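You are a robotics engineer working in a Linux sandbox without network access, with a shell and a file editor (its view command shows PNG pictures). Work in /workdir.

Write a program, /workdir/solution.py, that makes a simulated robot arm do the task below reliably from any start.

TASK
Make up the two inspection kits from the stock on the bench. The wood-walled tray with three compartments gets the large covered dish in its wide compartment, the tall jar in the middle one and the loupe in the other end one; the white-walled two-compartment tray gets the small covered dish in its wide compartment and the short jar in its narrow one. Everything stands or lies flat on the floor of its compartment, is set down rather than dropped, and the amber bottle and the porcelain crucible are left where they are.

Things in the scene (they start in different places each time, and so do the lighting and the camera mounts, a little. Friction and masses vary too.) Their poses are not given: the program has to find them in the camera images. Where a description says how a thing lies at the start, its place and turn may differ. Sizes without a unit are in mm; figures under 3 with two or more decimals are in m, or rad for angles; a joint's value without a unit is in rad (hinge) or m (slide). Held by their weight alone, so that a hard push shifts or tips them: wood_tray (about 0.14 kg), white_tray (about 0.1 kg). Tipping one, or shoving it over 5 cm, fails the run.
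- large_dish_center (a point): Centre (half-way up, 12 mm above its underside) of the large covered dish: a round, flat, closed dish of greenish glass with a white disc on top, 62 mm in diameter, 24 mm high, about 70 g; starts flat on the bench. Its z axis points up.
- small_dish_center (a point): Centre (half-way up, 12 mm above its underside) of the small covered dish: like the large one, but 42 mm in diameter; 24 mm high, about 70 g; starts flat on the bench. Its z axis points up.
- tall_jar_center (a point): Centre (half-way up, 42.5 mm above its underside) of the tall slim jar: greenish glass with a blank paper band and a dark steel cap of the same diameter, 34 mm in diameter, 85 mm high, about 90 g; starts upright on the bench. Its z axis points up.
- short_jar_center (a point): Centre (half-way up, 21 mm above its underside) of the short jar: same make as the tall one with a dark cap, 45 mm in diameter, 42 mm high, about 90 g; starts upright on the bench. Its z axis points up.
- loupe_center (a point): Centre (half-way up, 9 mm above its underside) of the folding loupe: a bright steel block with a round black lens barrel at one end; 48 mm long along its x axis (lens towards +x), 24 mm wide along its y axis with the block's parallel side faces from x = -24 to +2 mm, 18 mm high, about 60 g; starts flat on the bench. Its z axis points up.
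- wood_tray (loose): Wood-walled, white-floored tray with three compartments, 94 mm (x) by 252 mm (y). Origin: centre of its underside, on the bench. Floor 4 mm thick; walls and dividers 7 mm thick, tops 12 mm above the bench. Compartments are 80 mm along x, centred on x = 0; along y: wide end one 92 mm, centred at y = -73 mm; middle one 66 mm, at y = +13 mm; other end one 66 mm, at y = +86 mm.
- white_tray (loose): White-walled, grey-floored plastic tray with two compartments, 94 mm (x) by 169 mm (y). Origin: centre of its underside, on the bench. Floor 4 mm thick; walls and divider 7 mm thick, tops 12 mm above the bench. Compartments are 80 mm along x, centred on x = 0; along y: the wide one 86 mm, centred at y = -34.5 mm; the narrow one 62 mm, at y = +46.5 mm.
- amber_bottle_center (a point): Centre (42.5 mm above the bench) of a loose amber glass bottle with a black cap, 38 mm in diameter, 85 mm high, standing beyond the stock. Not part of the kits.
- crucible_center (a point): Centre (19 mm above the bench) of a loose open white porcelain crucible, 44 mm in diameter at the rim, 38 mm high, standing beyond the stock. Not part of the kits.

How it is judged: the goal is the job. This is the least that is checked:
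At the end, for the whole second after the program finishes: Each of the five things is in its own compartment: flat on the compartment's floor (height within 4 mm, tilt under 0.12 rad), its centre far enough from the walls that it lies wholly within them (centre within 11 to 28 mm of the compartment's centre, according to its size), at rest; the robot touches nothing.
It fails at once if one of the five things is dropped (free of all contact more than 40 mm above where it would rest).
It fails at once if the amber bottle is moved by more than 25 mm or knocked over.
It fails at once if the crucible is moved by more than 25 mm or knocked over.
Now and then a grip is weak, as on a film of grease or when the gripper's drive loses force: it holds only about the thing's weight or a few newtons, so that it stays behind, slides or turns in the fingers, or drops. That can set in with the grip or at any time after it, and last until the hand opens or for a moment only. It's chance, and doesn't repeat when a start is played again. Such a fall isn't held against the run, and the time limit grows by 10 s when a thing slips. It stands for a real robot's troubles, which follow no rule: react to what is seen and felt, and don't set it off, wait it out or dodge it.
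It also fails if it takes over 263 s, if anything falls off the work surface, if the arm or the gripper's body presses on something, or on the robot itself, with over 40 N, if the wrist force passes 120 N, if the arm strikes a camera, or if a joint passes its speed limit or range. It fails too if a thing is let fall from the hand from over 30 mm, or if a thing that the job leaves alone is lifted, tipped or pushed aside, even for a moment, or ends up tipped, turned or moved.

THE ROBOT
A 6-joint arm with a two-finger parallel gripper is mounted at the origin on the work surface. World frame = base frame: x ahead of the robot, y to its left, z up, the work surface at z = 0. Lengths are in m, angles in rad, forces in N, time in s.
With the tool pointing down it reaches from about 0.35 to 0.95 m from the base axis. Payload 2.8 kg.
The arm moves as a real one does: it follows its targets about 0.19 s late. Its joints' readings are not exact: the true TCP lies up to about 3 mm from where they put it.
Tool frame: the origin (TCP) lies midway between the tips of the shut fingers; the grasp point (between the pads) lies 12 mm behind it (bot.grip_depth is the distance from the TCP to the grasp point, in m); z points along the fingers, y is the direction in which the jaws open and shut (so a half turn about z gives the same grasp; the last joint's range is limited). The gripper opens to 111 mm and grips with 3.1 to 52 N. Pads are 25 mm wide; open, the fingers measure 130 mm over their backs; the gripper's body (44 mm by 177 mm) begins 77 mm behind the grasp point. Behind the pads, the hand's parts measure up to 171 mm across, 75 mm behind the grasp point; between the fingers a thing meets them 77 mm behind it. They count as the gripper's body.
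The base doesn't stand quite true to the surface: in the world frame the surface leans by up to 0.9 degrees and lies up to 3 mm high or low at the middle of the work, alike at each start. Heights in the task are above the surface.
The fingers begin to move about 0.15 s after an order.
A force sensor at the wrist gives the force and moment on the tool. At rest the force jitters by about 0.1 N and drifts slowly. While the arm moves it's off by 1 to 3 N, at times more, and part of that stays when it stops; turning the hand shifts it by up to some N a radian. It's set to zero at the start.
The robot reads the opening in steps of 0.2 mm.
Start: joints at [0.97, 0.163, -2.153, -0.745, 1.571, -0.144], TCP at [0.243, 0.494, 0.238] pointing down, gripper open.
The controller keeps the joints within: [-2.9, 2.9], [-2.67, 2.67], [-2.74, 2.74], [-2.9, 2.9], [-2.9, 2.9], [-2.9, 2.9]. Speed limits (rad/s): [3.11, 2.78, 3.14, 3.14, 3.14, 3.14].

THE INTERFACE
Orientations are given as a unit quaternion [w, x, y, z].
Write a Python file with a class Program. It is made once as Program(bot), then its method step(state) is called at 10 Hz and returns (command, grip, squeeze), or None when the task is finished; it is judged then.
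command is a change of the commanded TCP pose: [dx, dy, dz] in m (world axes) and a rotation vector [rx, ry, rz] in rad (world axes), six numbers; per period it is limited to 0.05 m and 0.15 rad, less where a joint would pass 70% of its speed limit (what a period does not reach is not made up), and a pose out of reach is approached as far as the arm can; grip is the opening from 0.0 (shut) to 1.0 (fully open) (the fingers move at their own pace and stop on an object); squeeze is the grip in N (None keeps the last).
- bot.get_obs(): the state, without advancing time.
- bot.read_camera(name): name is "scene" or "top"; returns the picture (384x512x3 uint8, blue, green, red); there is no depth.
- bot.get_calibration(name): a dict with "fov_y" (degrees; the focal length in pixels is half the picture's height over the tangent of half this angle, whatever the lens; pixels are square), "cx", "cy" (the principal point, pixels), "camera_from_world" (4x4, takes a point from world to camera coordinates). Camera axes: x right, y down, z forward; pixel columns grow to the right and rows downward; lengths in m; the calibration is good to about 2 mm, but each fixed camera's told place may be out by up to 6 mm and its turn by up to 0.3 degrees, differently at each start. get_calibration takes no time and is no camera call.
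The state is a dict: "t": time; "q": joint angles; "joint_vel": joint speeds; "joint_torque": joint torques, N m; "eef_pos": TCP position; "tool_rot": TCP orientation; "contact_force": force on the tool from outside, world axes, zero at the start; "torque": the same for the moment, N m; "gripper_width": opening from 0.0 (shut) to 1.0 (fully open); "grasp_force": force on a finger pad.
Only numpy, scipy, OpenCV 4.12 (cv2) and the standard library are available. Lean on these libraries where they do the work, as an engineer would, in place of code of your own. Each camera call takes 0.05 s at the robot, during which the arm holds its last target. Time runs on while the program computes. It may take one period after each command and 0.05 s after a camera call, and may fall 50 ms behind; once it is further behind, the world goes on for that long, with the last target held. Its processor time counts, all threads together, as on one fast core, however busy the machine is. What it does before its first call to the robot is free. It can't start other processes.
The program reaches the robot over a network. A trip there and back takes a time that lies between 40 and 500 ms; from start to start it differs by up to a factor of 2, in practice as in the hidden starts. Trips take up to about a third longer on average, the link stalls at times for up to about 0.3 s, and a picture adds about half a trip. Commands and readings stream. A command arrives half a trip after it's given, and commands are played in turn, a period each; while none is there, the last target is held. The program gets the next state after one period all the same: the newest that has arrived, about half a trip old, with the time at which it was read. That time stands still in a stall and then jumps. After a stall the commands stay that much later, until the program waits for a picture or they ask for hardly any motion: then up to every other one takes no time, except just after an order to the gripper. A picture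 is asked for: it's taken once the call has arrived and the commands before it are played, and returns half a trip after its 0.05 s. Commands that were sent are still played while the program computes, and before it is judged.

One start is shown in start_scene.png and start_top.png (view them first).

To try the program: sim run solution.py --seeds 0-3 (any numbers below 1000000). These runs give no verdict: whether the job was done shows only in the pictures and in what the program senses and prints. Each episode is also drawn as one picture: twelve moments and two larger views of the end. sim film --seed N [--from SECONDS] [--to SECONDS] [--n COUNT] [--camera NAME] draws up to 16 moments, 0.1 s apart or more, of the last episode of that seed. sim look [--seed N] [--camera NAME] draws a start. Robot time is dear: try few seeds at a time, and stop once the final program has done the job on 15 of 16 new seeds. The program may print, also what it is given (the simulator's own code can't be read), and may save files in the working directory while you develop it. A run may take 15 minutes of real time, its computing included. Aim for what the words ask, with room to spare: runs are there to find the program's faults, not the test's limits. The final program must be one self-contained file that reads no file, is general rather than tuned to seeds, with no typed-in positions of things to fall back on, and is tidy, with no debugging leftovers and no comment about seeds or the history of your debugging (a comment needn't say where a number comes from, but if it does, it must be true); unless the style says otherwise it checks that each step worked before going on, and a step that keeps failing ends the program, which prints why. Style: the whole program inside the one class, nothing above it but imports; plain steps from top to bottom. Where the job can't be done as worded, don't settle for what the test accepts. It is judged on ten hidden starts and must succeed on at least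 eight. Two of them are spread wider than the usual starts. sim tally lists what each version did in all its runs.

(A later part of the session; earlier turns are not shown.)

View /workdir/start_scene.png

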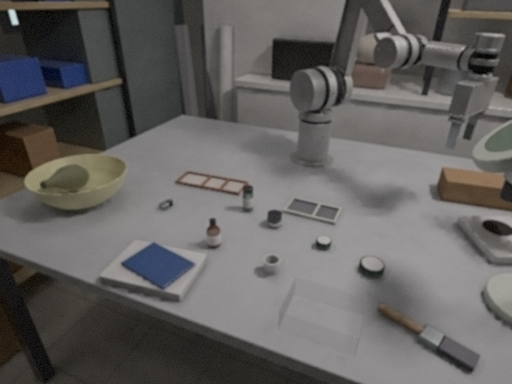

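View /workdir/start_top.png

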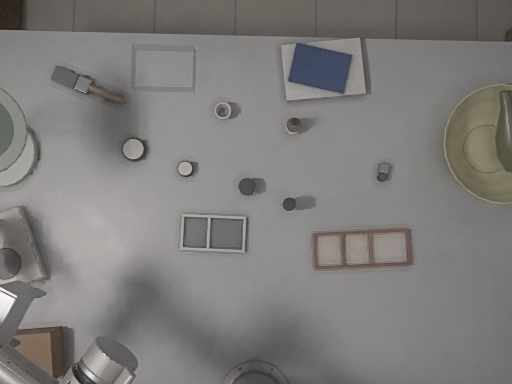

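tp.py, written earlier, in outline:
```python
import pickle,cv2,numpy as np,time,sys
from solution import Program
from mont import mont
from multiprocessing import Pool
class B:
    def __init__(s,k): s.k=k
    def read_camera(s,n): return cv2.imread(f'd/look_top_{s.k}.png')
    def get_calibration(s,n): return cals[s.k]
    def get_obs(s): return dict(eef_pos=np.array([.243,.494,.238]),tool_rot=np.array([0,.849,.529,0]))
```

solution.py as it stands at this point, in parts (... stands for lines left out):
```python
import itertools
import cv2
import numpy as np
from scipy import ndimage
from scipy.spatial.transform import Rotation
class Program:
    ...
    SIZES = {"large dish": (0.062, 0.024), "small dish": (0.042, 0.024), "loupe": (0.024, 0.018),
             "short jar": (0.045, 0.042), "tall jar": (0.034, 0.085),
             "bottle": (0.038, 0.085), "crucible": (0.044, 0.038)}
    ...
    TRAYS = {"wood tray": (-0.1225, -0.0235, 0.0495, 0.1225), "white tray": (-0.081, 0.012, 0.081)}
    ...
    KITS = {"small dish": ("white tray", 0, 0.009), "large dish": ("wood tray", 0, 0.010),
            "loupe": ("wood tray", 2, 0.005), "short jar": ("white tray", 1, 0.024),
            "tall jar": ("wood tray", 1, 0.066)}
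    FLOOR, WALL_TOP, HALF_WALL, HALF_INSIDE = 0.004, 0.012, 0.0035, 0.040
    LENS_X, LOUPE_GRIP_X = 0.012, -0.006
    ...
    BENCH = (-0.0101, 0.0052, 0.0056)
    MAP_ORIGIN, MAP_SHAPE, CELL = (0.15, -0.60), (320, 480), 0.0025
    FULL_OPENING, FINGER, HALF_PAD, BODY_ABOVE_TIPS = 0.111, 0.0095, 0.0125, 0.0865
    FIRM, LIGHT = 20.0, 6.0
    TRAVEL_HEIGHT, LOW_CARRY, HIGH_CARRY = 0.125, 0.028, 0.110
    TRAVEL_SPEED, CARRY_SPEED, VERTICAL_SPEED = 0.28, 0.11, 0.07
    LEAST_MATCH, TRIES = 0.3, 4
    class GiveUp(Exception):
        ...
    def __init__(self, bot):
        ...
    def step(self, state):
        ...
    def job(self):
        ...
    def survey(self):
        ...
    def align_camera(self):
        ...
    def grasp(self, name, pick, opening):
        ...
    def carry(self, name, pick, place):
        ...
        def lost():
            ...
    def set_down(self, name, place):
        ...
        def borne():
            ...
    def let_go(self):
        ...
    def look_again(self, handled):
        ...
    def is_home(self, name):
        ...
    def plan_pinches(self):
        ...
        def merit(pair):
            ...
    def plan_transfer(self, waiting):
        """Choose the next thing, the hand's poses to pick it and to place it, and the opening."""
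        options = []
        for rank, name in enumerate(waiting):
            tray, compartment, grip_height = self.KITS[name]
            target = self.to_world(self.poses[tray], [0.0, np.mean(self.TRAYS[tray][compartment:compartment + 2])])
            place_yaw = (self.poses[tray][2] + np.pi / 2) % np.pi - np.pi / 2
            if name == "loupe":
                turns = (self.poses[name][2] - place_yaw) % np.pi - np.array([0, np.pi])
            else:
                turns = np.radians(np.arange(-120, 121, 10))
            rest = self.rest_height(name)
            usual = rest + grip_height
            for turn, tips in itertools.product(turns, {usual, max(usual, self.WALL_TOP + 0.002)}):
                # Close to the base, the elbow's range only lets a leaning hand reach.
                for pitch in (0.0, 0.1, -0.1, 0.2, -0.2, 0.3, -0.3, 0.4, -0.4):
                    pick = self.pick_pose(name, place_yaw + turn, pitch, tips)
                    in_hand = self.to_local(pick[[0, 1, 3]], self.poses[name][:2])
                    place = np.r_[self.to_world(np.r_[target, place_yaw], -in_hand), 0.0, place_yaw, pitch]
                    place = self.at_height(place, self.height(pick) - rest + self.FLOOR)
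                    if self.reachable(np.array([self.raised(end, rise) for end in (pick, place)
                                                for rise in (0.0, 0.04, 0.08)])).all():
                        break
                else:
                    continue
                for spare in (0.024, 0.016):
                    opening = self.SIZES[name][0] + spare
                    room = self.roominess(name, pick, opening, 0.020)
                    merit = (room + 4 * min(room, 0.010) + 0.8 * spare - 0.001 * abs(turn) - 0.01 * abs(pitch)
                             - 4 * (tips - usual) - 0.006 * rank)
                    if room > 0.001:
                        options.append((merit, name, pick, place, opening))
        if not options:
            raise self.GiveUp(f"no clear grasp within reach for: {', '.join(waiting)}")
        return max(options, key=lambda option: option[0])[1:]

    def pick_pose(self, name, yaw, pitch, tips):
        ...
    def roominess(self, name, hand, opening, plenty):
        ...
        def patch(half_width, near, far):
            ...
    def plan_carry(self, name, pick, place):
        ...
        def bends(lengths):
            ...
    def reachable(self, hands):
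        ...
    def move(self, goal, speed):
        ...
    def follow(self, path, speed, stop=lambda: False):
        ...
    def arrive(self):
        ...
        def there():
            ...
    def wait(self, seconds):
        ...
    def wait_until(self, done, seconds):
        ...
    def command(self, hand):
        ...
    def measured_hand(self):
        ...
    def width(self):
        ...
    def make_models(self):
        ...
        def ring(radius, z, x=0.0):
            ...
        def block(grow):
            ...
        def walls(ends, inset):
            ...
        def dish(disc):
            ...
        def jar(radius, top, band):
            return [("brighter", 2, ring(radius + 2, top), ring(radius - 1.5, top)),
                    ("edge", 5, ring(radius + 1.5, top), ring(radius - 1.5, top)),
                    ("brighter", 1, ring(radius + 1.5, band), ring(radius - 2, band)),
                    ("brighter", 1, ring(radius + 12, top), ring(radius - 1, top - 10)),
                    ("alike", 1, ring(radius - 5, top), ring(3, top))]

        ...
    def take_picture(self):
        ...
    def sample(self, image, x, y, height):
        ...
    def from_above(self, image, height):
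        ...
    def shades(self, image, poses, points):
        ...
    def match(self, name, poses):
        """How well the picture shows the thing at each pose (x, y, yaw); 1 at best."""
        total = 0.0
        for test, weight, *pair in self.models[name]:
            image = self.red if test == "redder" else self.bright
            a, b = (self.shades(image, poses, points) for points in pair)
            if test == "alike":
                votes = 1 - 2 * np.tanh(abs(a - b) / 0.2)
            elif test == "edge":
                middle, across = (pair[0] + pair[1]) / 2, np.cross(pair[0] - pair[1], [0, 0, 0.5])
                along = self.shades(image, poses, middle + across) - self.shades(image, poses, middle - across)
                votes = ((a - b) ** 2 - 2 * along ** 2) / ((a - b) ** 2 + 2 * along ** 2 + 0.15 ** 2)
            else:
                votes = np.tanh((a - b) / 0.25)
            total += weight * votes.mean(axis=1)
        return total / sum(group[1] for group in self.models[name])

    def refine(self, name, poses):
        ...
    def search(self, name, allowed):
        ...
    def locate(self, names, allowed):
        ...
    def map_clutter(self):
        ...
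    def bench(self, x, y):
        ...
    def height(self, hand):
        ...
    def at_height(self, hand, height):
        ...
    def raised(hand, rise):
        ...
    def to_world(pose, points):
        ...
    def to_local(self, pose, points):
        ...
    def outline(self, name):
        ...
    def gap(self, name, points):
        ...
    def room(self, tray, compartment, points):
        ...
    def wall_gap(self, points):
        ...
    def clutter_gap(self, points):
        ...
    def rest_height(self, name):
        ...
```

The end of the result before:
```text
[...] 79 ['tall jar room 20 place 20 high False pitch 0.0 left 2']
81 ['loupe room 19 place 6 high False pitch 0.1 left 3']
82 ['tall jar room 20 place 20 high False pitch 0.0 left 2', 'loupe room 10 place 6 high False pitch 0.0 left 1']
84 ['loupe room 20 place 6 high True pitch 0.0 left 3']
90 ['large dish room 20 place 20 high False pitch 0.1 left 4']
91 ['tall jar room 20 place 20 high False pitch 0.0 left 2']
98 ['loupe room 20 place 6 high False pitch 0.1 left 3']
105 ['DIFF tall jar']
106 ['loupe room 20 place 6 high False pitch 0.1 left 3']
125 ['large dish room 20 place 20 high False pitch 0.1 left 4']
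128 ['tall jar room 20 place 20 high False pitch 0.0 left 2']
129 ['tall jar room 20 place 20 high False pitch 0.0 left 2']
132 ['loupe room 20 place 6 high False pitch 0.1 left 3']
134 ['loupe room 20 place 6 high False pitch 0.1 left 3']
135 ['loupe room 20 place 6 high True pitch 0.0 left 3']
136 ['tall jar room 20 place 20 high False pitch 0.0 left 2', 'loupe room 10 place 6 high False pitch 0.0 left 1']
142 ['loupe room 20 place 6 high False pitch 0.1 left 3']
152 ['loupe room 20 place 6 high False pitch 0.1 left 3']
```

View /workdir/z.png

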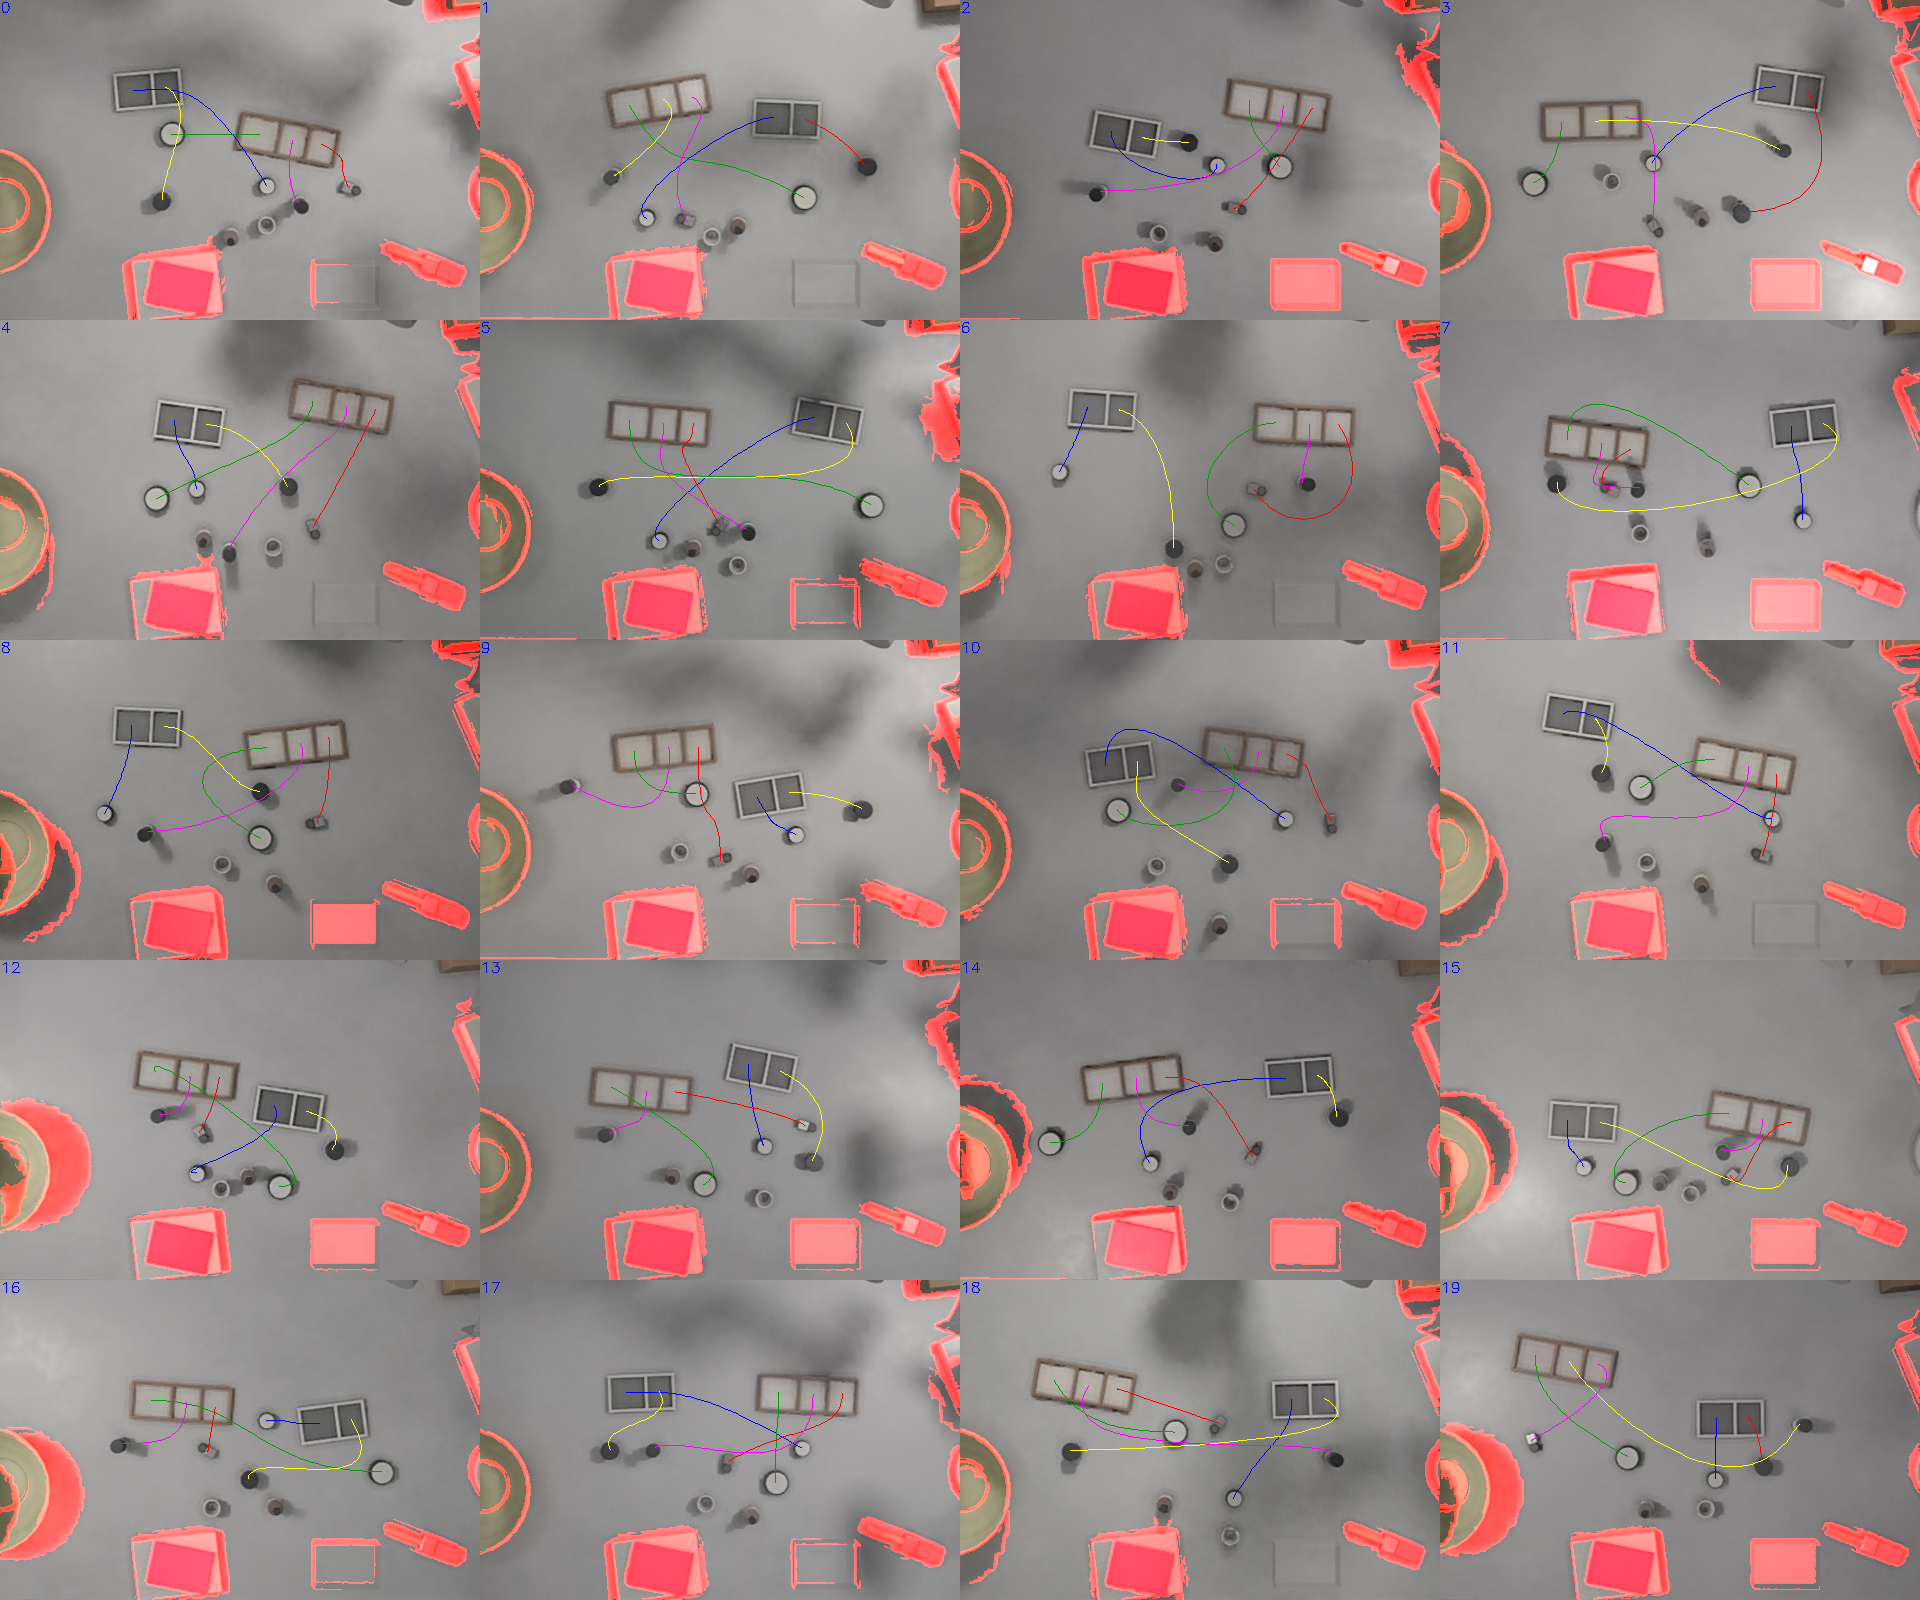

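```bash
cd /workdir; python3 - <<'E'
s=open('solution.py').read()
s=s.replace("4 * min(room, 0.010)","6 * min(room, 0.008)").replace("0.006 * rank","0.015 * rank")
s=s.replace('''("alike", 1, ring(radius - 5, top), ring(3, top))]''','''("alike", 1, ring(radius - 5, top), ring(3, top)),
                    ("same hue", 1, ring(radius / 2, top), ring(radius + 12, top))]''')
s=s.replace('''image = self.red if test == "redder" else self.bright''','''image = self.red if test in ("redder", "same hue") else self.bright''')
s=s.replace('''if test == "alike":''','''if test in ("alike", "same hue"):''')
open('solution.py','w').write(s)
E
python3 tp.py | grep -E "DIFF|tall|pinch|no clear"
cat > wrap.txt <<'E'

import pickle
Base = Program
class Program(Base):
    def __init__(s, bot):
        s.log=[]; s.ims=[]; s.ev=[]
        class Bot:
            get_obs=staticmethod(bot.get_obs); get_calibration=staticmethod(bot.get_calibration)
            def read_camera(_, n):
                im=bot.read_camera(n); s.ims.append(im); return im
        super().__init__(Bot())
    def step(s, st):
        r=super().step(st)
        s.log.append(dict(st,hand=s.hand.copy(),op=s.opening,sq=s.squeeze))
        if r is None:
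            f='d/r_%.5f.pkl'%s.camera['camera_from_world'][2][3]; print(f,'shift',(s.camera_shift*1e3).round(1))
            pickle.dump(dict(log=s.log,ims=s.ims,cam=s.camera,ev=s.ev,poses=s.poses,shift=s.camera_shift),open(f,'wb'))
        return r
    def set_down(s,name,*a):
        i=len(s.log); yield from super().set_down(name,*a); s.ev.append(('down',name,i,len(s.log)))
        s.note='F %.0f dz %.1f'%(max(l['contact_force'][2] for l in s.log[i:]),(s.state['eef_pos'][2]-a[0][2])*1e3)
    def grasp(s,name,*a):
        i=len(s.log); s.note=''; r=yield from super().grasp(name,*a); s.ev.append(('grasp',name,i,len(s.log))); return r
    def look_again(s,h):
        old={n:p.copy() for n,p in s.poses.items()}
        yield from super().look_again(h)
        n=h[0]; t,c,_=s.KITS[n]
        off=s.to_local(s.poses[t],s.poses[n][:2])-[0,np.mean(s.TRAYS[t][c:c+2])]
        mv={k:round(float(np.linalg.norm(s.poses[k][:2]-old[k][:2])*1e3),1) for k in old if k not in h}
        print('  t%.0f'%s.state['t'],n,'off',(off*1e3).round(1),'m%.2f'%s.scores[n],s.note,{k:v for k,v in mv.items() if v>1.5} or '')
E
cat > go.sh <<'E'
cat solution.py wrap.txt > dbg.py; sim run dbg.py --seeds $1 | sed 's/(forces smoothed.*limit)//' | grep -v "printed:"
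E
time sh go.sh 0-1
```

```text
30 ['pinch 15']
82 ['tall jar room 20 place 20 high False pitch 0.0 left 2', 'loupe room 10 place 6 high False pitch 0.0 left 1']
105 ['DIFF tall jar']
seed 0: ran (127.13 s, 2.26 s of it while the program computed)
  peaks : {'wrist_N': 8.28, 'joint_speed': 0.34}
      t24 small dish off [273.8 310.3] m0.84  
      t47 small dish off [-0.2 -0.7] m0.76 F -0 dz -0.1 
      t67 large dish off [-0.8  0.3] m0.87 F -0 dz 0.1 
      t86 loupe off [-1.1  1.7] m0.78 F 0 dz 0.1 
      t107 short jar off [ 2.5 -1.1] m0.42 F -0 dz 0.2 
      t125 tall jar off [-0.2  0.1] m0.57 F -0 dz -0.0 
    Both kits are made up.
    d/r_1.34408.pkl shift [-6.2 -2.7]
seed 1: ran (127.78 s, 2.27 s of it while the program computed)
  peaks : {'wrist_N': 8.39, 'joint_speed': 0.34}
      t23 large dish off [299.8 401.3] m0.90  
      t45 small dish off [-1.5  0.1] m0.74 F 1 dz 0.0 {'short jar': 3.1}
      t67 large dish off [2.  0.3] m0.89 F 1 dz -0.4 
      t88 loupe off [-0.5 -0. ] m0.71 F 0 dz 0.0 
      t106 short jar off [ 4.  -0.1] m0.45 F -0 dz 0.3 
      t126 tall jar off [0.9 0.3] m0.63 F 1 dz 0.4 
    Both kits are made up.
    d/r_1.36178.pkl shift [  3.2 -11.7]
seed 0 drawn, picture: /workdir/pics/film_7_0.png
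seed 1 drawn, picture: /workdir/pics/film_7_1.png
2 run

real	1m2.031s
user	0m0.020s
sys	0m0.017s
```

View /workdir/pics/film_7_1.png

```bash
cd /workdir; cat > lg.py <<'E'
import pickle,numpy as np,sys
np.set_printoptions(precision=1,suppress=True,linewidth=200)
d=pickle.load(open(sys.argv[1],'rb'));print(d['ev'])
a,b=d['ev'][int(sys.argv[2])][3]+int(sys.argv[3]),d['ev'][int(sys.argv[2])][3]+int(sys.argv[4])
for i in range(a,b,int(sys.argv[5]) if len(sys.argv)>5 else 1):
    s=d['log'][i];print(i,'%.1f'%s['t'],'z %.1f %.1f'%(s['hand'][2]*1e3,s['eef_pos'][2]*1e3),(s['eef_pos'][:2]-s['hand'][:2])*1e3,s['contact_force'],'w %.1f gf %.1f'%(s['gripper_width']*111,s['grasp_force']))
E
python3 lg.py d/r_1.34408.pkl 4 -40 25 2; python3 lg.py d/r_1.34408.pkl 5 -22 36 1
python3 - <<'E'
from tp import *
p=Program(B(105));p.survey();print(p.poses['tall jar'],p.scores,ref[105]['tall jar'],p.refine('tall jar',[ref[105]['tall jar']]))
E
```

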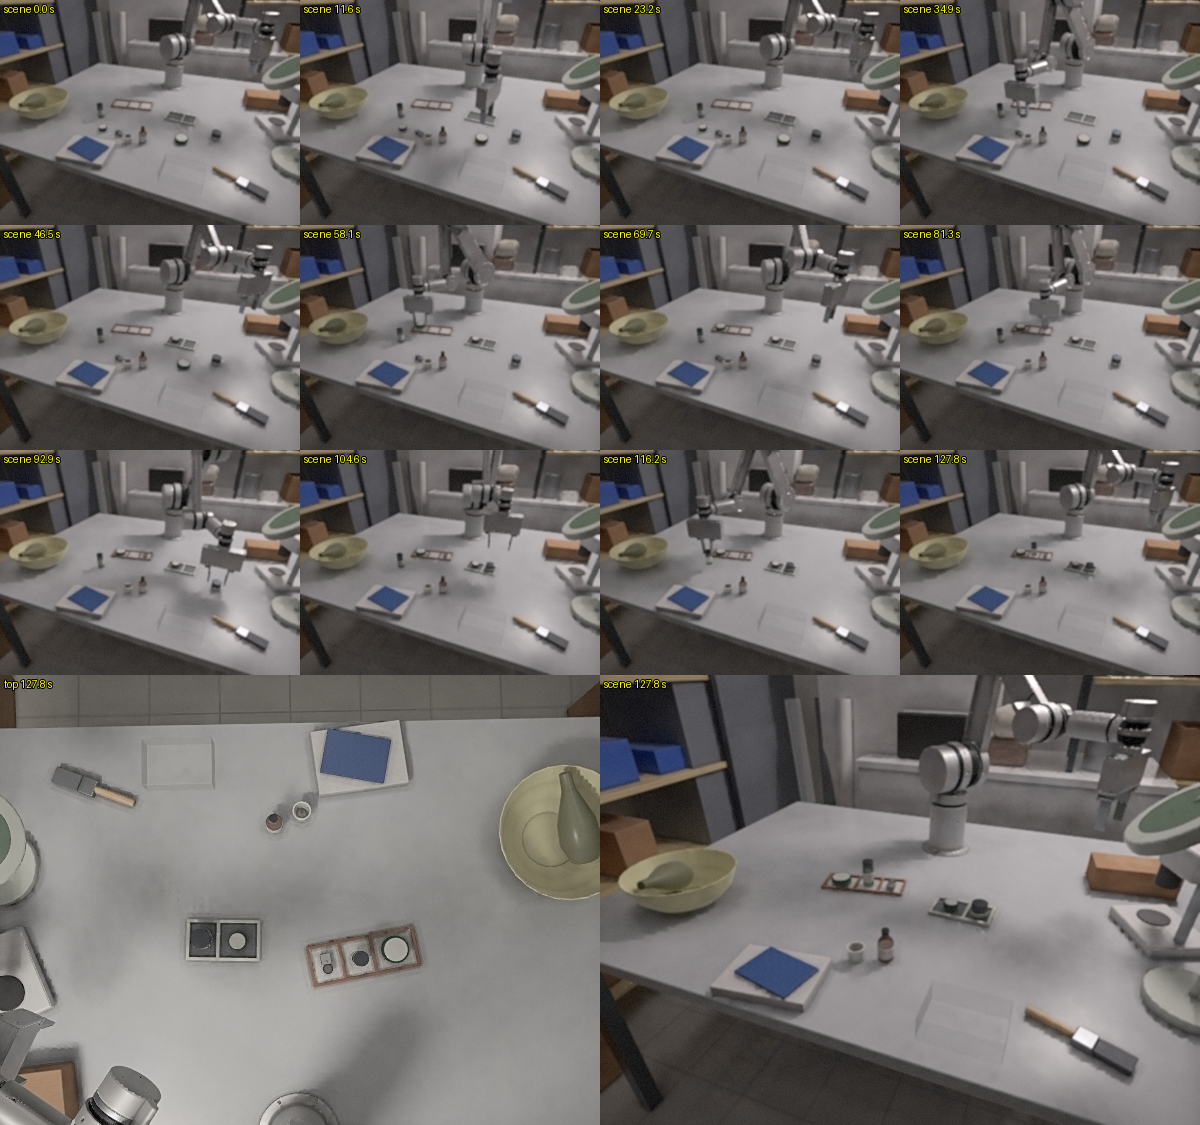

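```text
[('grasp', 'small dish', 0, 70), ('grasp', 'small dish', 95, 165), ('grasp', 'small dish', 224, 293), ('down', 'small dish', 356, 384), ('grasp', 'large dish', 443, 516), ('down', 'large dish', 558, 586), ('grasp', 'loupe', 633, 696), ('down', 'loupe', 741, 769), ('grasp', 'short jar', 816, 891), ('down', 'short jar', 940, 967), ('grasp', 'tall jar', 1021, 1079), ('down', 'tall jar', 1118, 1146)]
476 51.3 z 124.9 127.5 [3.1 4.8] [0.4 0.1 1.5] w 86.0 gf 0.0
478 51.5 z 120.7 125.3 [0.5 0.5] [ 0.6  0.3 -0.1] w 86.0 gf 0.0
480 51.7 z 108.9 125.1 [0.2 0.2] [ 0.4 -0.2  0.3] w 86.0 gf 0.0
482 51.9 z 91.2 125.0 [ 0.1 -0. ] [ 0.5 -0.4 -0. ] w 86.0 gf 0.0
484 52.1 z 70.4 122.6 [ 0.3 -0.3] [-0.1  0.  -0.1] w 86.0 gf 0.0
486 52.3 z 49.5 112.0 [ 0.2 -0.2] [-0.1 -0.7  0.5] w 86.0 gf 0.0
488 52.5 z 31.8 97.6 [-0.  -0.2] [ 0.3 -1.2  1.2] w 86.0 gf 0.0
490 52.6 z 20.0 80.4 [-0.1 -0.1] [ 0.6 -0.6  0.4] w 86.0 gf 0.0
492 52.9 z 15.9 53.9 [-0.7  0.2] [ 0.4 -1.4  1. ] w 86.0 gf 0.0
494 53.1 z 13.8 34.9 [-2.7  1.3] [ 0.2 -0.2  0.7] w 86.0 gf 0.0
496 53.3 z 10.4 22.4 [-3.9  2. ] [ 0.2 -0.9 -0.3] w 86.0 gf 0.0
498 53.5 z 9.9 16.9 [-1.3  0.5] [-0.1 -0.2  1. ] w 86.0 gf 0.0
500 53.7 z 9.9 15.5 [-0.  -0.2] [0.4 0.1 0.2] w 86.0 gf 0.0
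502 53.9 z 9.9 11.4 [-0.1 -0.1] [ 0.2 -0.6  0.3] w 86.0 gf 0.0
504 54.1 z 9.9 9.7 [-0.2  0.1] [ 0.3 -0.5  0.3] w 86.0 gf 0.0
506 54.3 z 9.9 9.9 [ 0. -0.] [ 0.5 -0.7  0.4] w 86.0 gf 0.0
508 54.5 z 9.9 9.9 [ 0. -0.] [ 0.2 -0.5  0.3] w 86.0 gf 0.0
510 54.7 z 9.9 9.9 [ 0.1 -0. ] [ 0.4 -0.5  0.5] w 74.7 gf 0.0
512 54.9 z 9.9 9.9 [ 0.1 -0. ] [ 0.4 -0.3  0.2] w 61.9 gf 6.0
514 55.1 z 9.9 9.9 [ 0. -0.] [ 0.  -0.3  0.2] w 61.9 gf 6.0
516 55.3 z 10.6 9.9 [ 0. -0.] [ 0.3 -0.3  0.3] w 61.9 gf 6.0
518 55.5 z 15.6 9.9 [-0.  -0.1] [ 0.3 -0.3  0.3] w 61.5 gf 20.0
520 55.7 z 23.9 9.9 [0. 0.] [ 0.6 -0.4  0.1] w 61.5 gf 20.0
522 55.9 z 32.1 9.9 [ 0. -0.] [ 0.3 -0.3  0.4] w 61.5 gf 20.0
524 56.0 z 37.2 9.9 [ 0.  -0.1] [ 0.3 -0.4 -0.6] w 61.5 gf 20.0
526 56.3 z 37.9 19.7 [ 2.3 -1.2] [ 0.3 -0.7 -1.9] w 61.5 gf 20.0
528 56.5 z 37.9 29.7 [ 1.6 -0.9] [ 0.3 -1.3 -0.3] w 61.5 gf 20.0
530 56.6 z 37.9 34.5 [ 0.8 -0.5] [ 0.9  0.4 -0.7] w 61.5 gf 20.0
532 56.9 z 37.9 37.7 [ 0.2 -1.4] [ 0.3 -0.4 -0.2] w 61.5 gf 20.0
534 57.1 z 37.9 37.4 [ -0.1 -11.8] [-0.2 -0.2 -0.5] w 61.5 gf 20.0
536 57.3 z 38.0 37.4 [ -0.1 -31.8] [ 0.  -0.3 -0.5] w 61.5 gf 20.0
538 57.5 z 38.2 37.5 [ -0.2 -59.3] [ 0.5 -0.4 -0.6] w 61.5 gf 20.0
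540 57.6 z 38.3 37.0 [ -1.7 -89.4] [-0.4 -1.1 -0.8] w 61.5 gf 20.0
[('grasp', 'small dish', 0, 70), ('grasp', 'small dish', 95, 165), ('grasp', 'small dish', 224, 293), ('down', 'small dish', 356, 384), ('grasp', 'large dish', 443, 516), ('down', 'large dish', 558, 586), ('grasp', 'loupe', 633, 696), ('down', 'loupe', 741, 769), ('grasp', 'short jar', 816, 891), ('down', 'short jar', 940, 967), ('grasp', 'tall jar', 1021, 1079), ('down', 'tall jar', 1118, 1146)]
564 60.0 z 28.5 38.9 [-0.1 -0. ] [ 0.7 -0.4 -0.9] w 61.5 gf 20.0
565 60.2 z 25.9 38.9 [-0.1 -0. ] [ 0.4 -0.3 -0.9] w 61.5 gf 20.0
566 60.2 z 25.0 38.9 [-0.1 -0. ] [ 0.7 -0.1 -0.7] w 61.5 gf 20.0
567 60.3 z 24.9 38.9 [-0. -0.] [ 0.8 -0.5 -0.7] w 61.5 gf 20.0
568 60.5 z 24.5 39.0 [0.2 0. ] [ 0.5 -0.2 -0.3] w 61.5 gf 20.0
569 60.6 z 23.9 37.7 [ 0.8 -0.1] [ 0.3 -0.3 -0.6] w 61.5 gf 20.0
570 60.7 z 23.0 34.0 [ 0.6 -0. ] [ 0.4 -0.3 -0.5] w 61.5 gf 20.0
571 60.8 z 22.0 27.9 [-0.6  0.1] [ 0.8 -0.5 -0.7] w 61.5 gf 20.0
572 60.9 z 20.9 25.3 [-0.9  0.1] [ 0.5 -0.3 -0.5] w 61.9 gf 6.0
573 61.0 z 19.7 24.6 [-0.8  0.1] [ 0.6 -0.5 -0. ] w 61.9 gf 6.0
574 61.0 z 18.6 24.8 [-0.3  0.1] [ 0.6 -0.5 -0.4] w 61.9 gf 6.0
575 61.1 z 17.5 25.0 [0.1 0. ] [ 0.6 -0.8 -0.7] w 61.9 gf 6.0
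576 61.3 z 16.5 24.5 [ 0.2 -0. ] [ 0.4 -0.5 -0.7] w 61.9 gf 6.0
577 61.4 z 15.6 23.6 [0.1 0. ] [ 0.7 -0.  -0.6] w 61.9 gf 6.0
578 61.5 z 15.0 22.1 [-0.  0.] [-0.1 -0.4 -0. ] w 61.9 gf 6.0
579 61.6 z 14.6 20.9 [-0.1  0. ] [ 0.4 -0.4 -0.7] w 61.9 gf 6.0
580 61.7 z 14.5 19.9 [-0.1  0. ] [ 0.3 -0.2 -1.1] w 61.9 gf 6.0
581 61.8 z 14.5 18.7 [-0.1  0. ] [ 0.4  0.3 -0.7] w 61.9 gf 6.0
582 61.9 z 14.5 17.6 [-0.1  0. ] [ 0.4  0.  -0.7] w 61.9 gf 6.0
583 61.9 z 14.5 17.4 [-0.1  0. ] [ 0.4  0.1 -0.5] w 61.9 gf 6.0
584 62.0 z 14.5 16.4 [-0.1  0. ] [ 0.7  0.2 -0.7] w 61.9 gf 6.0
585 62.2 z 14.5 15.2 [-0.1  0. ] [ 0.5 -0.3 -0.3] w 61.9 gf 6.0
586 62.3 z 14.5 15.1 [ 0.4 -0. ] [-0.2 -0.   5.5] w 61.9 gf 6.0
587 62.4 z 14.5 15.1 [ 0.5 -0.1] [-0.5 -0.   6.6] w 61.9 gf 6.0
588 62.5 z 14.5 15.1 [ 0.6 -0.1] [-0.7 -0.2  6.6] w 61.9 gf 6.0
589 62.6 z 14.5 15.1 [ 0.6 -0.1] [-0.9  0.   6.6] w 61.9 gf 6.0
590 62.6 z 14.5 15.1 [ 0.6 -0.1] [-1.  -0.   6.7] w 61.9 gf 6.0
591 62.7 z 14.5 15.1 [ 0.6 -0.1] [-0.8 -0.1  6.3] w 61.9 gf 6.0
592 62.9 z 14.5 15.0 [ 0.6 -0.1] [-1.2  0.   6.4] w 61.9 gf 6.0
593 63.0 z 14.5 14.9 [ 0.5 -0.1] [ 0.1 -0.1  0.1] w 66.8 gf 0.0
594 63.1 z 15.5 14.7 [ 0.4 -0.1] [-0.1 -0.2  0.3] w 72.3 gf 0.0
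595 63.2 z 18.3 14.7 [ 0.3 -0.1] [ 0.2 -0.2  0.5] w 73.0 gf 0.0
596 63.3 z 22.3 14.6 [ 0.3 -0.1] [ 0.  -0.3  0.3] w 73.0 gf 0.0
597 63.4 z 26.7 14.7 [ 0.4 -0.1] [ 0.1 -0.1  0.4] w 73.0 gf 0.0
598 63.5 z 30.7 14.6 [ 0.3 -0.1] [ 0.2 -0.4  0.3] w 73.0 gf 0.0
599 63.6 z 33.5 14.7 [ 0.3 -0.1] [ 0.3 -0.7  0.4] w 73.0 gf 0.0
600 63.7 z 34.5 14.7 [ 0.3 -0.1] [ 0.2 -0.3  0.3] w 73.0 gf 0.0
601 63.8 z 37.3 14.4 [ 0.  -0.1] [ 0.8 -0.  -0.3] w 73.0 gf 0.0
602 63.9 z 45.2 14.2 [-0.7 -0.1] [ 0.3 -0.4 -0.9] w 73.0 gf 0.0
603 64.0 z 57.4 20.5 [ 1.2 -0.2] [-0.9 -0.5  0.2] w 73.0 gf 0.0
604 64.1 z 72.3 26.3 [ 2.8 -0.3] [ 0.5  0.2 -0.1] w 73.0 gf 0.0
605 64.2 z 88.2 30.6 [ 2.3 -0.3] [-0.3  0.3 -0.1] w 73.0 gf 0.0
606 64.3 z 103.1 33.5 [ 1.6 -0.2] [-0.1 -0.4  0.4] w 73.0 gf 0.0
607 64.4 z 115.3 34.7 [ 0.7 -0.1] [-0.3 -0.3  0.6] w 73.0 gf 0.0
608 64.5 z 123.2 36.4 [-0.6 -0. ] [-0.  -0.8 -0.8] w 73.0 gf 0.0
609 64.6 z 126.0 43.1 [-1.3  0. ] [ 0.   0.1 -0.6] w 73.0 gf 0.0
610 64.7 z 126.7 53.4 [-1.  -3.2] [ 0.7  0.4 -0.2] w 73.0 gf 0.0
611 64.8 z 128.8 67.5 [ -0.8 -12.7] [ 0.3 -0.3  0.7] w 73.0 gf 0.0
612 64.9 z 132.3 80.2 [ -1.2 -28.2] [0.4 0.1 0.3] w 73.0 gf 0.0
613 65.0 z 137.1 94.7 [ -2.1 -49.4] [1.2 0.2 0.9] w 73.0 gf 0.0
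614 65.0 z 143.0 101.2 [ -0.9 -75.9] [-0.2 -0.1  0.1] w 73.0 gf 0.0
615 65.2 z 149.9 117.3 [   3.3 -107. ] [-0.3 -1.4  0.9] w 73.0 gf 0.0
616 65.3 z 157.7 122.8 [  11.6 -141.6] [-0.4 -1.   0.5] w 73.0 gf 0.0
617 65.4 z 166.0 124.9 [  23.7 -175. ] [ 0.5 -0.2  0. ] w 80.5 gf 0.0
618 65.5 z 174.7 125.6 [  38.4 -207.2] [ 0.5 -0.1 -0.7] w 89.3 gf 0.0
619 65.5 z 183.5 127.6 [  56.9 -235.9] [ 1.7 -1.6  1.6] w 98.4 gf 0.0
620 65.6 z 192.2 128.8 [  78.1 -266.8] [ 0.7 -1.5  1.7] w 102.4 gf 0.0
621 65.8 z 200.6 140.5 [  99.1 -250.9] [ 3.1 -0.6  2.7] w 111.0 gf 0.0
[0.5205 0.0225 0.    ] {'white tray': np.float32(0.9707717), 'wood tray': np.float32(0.7639004), 'large dish': np.float32(0.87758493), 'small dish': np.float32(0.8272603), 'crucible': np.float32(0.81118494), 'loupe': np.float32(0.70915264), 'bottle': np.float32(0.6124963), 'short jar': np.float32(0.7777655), 'tall jar': np.float32(0.43153283)} [0.67375 0.2305  0.     ] (array([0.67375, 0.2305 , 0.     ]), np.float32(0.40340537))
```

```bash
cd /workdir; sh go.sh 2-7
```

```text
seed 2: ran (135.87 s, 2.21 s of it while the program computed)
  peaks : {'wrist_N': 9.45, 'joint_speed': 0.4}
      t25 small dish off [ 41.4 276.5] m0.85  {'bottle': 2.3}
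      t48 small dish off [ 2.6 -2.1] m0.75 F -0 dz -0.2 
      t68 large dish off [ 3.7 -0.1] m0.91 F -0 dz 0.3 
      t90 loupe off [0.7 1.3] m0.75 F 0 dz -0.1 
      t110 short jar off [ 1.4 -2. ] m0.49 F -0 dz -0.1 
      t133 tall jar off [ 0.5 -3. ] m0.52 F -0 dz 0.1 
    Both kits are made up.
    d/r_1.36794.pkl shift [-7.2 -3.5]
seed 3: ran (142.76 s, 2.34 s of it while the program computed)
  peaks : {'wrist_N': 6.61, 'joint_speed': 0.34}
      t26 small dish off [ 236.5 -285.4] m0.86  
      t49 small dish off [-1.6  1.8] m0.77 F -1 dz -0.0 
      t72 large dish off [-0.5 -2. ] m0.85 F 0 dz 0.1 
      t95 loupe off [ 0.8 -1.2] m0.76 F -0 dz 0.1 
      t118 short jar off [-0.3  0.2] m0.33 F -0 dz -0.1 
      t140 tall jar off [ 1.6 -0.7] m0.64 F -0 dz -0.0 
    Both kits are made up.
    d/r_1.38219.pkl shift [-2.5  2.9]
seed 4: ran (207.24 s, 2.68 s of it while the program computed)
  peaks : {'wrist_N': 8.82, 'joint_speed': 0.34}
      t26 small dish off [156.9  75.5] m0.87  {'bottle': 1.8}
      t48 small dish off [ 0.4 -0. ] m0.78 F 0 dz 0.1 
      t72 large dish off [ 2. -0.] m0.87 F 0 dz 0.2 
      t94 loupe off [22.3 -8.2] m0.67 F 0 dz -0.2 
    The jaws shut to 19 mm, which is not the width of the loupe.
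      t109 loupe off [1.7 0.9] m0.67  
      t130 short jar off [16.3  7.4] m0.33 F -0 dz 0.1 
      t149 short jar off [17.7  9.8] m0.37 F -0 dz 0.1 
    The jaws shut to 0 mm, which is not the width of the short jar.
      t162 short jar off [-17.9   2.8] m0.33  
      t182 short jar off [ 4.8 -1. ] m0.36 F -0 dz 0.3 
      t205 tall jar off [-0.4  1.4] m0.60 F -0 dz -0.1 
    Both kits are made up.
    d/r_1.36348.pkl shift [ 2.4 -2. ]
seed 5: ran (144.27 s, 2.29 s of it while the program computed)
  peaks : {'wrist_N': 10.13, 'joint_speed': 0.33}
      t23 large dish off [156.7 618. ] m0.90  {'short jar': 2.2}
      t48 small dish off [0.6 2.8] m0.76 F 0 dz -0.0 
      t73 large dish off [-0.5  0.4] m0.87 F 1 dz 0.3 
      t95 loupe off [1.6 2.5] m0.66 F 5 dz 0.2 
      t121 short jar off [-2.1  2.5] m0.42 F -0 dz -0.0 
      t142 tall jar off [0.8 2.9] m0.69 F -0 dz -0.1 {'large dish': 2.2}
    Both kits are made up.
    d/r_1.35886.pkl shift [ 0.2 -1. ]
seed 6: ran (142.89 s, 2.53 s of it while the program computed)
  peaks : {'wrist_N': 7.87, 'joint_speed': 0.33}
      t24 large dish off [261.3 -90.6] m0.88  
    The small dish slipped out of the hand.
      t40 small dish off [167. -62.] m0.84  
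      t62 small dish off [-0.6 -4. ] m0.78 F 0 dz 0.1 
      t82 large dish off [-0.5 -1. ] m0.90 F -0 dz 0.1 
      t103 loupe off [-2.7 -0.3] m0.67 F 0 dz -0.3 
      t124 short jar off [ 2.3 -4.2] m0.41 F -1 dz 0.1 
      t141 tall jar off [-1.  -0.7] m0.62 F 0 dz 0.0 
    Both kits are made up.
    d/r_1.36488.pkl shift [-0.1  0.4]
seed 7: ran (138.73 s, 2.3 s of it while the program computed)
  peaks : {'wrist_N': 13.09, 'joint_speed': 0.34}
      t24 large dish off [ 54.3 461.4] m0.92  
      t43 small dish off [1.6 0.4] m0.73 F 0 dz 0.1 
      t67 large dish off [ 6.6 -1. ] m0.85 F 12 dz 1.6 
      t89 loupe off [2.  0.4] m0.73 F 0 dz 0.0 
      t116 short jar off [-5.4 -0.7] m0.41 F -0 dz -0.1 
      t136 tall jar off [0.1 1.5] m0.66 F -0 dz -0.0 
    Both kits are made up.
    d/r_1.34473.pkl shift [2.2 0.1]
seed 2 drawn, picture: /workdir/pics/film_13_2.png
seed 3 drawn, picture: /workdir/pics/film_13_3.png
seed 4 drawn, picture: /workdir/pics/film_13_4.png
seed 5 drawn, picture: /workdir/pics/film_13_5.png
seed 6 drawn, picture: /workdir/pics/film_13_6.png
seed 7 drawn, picture: /workdir/pics/film_13_7.png
6 run
```

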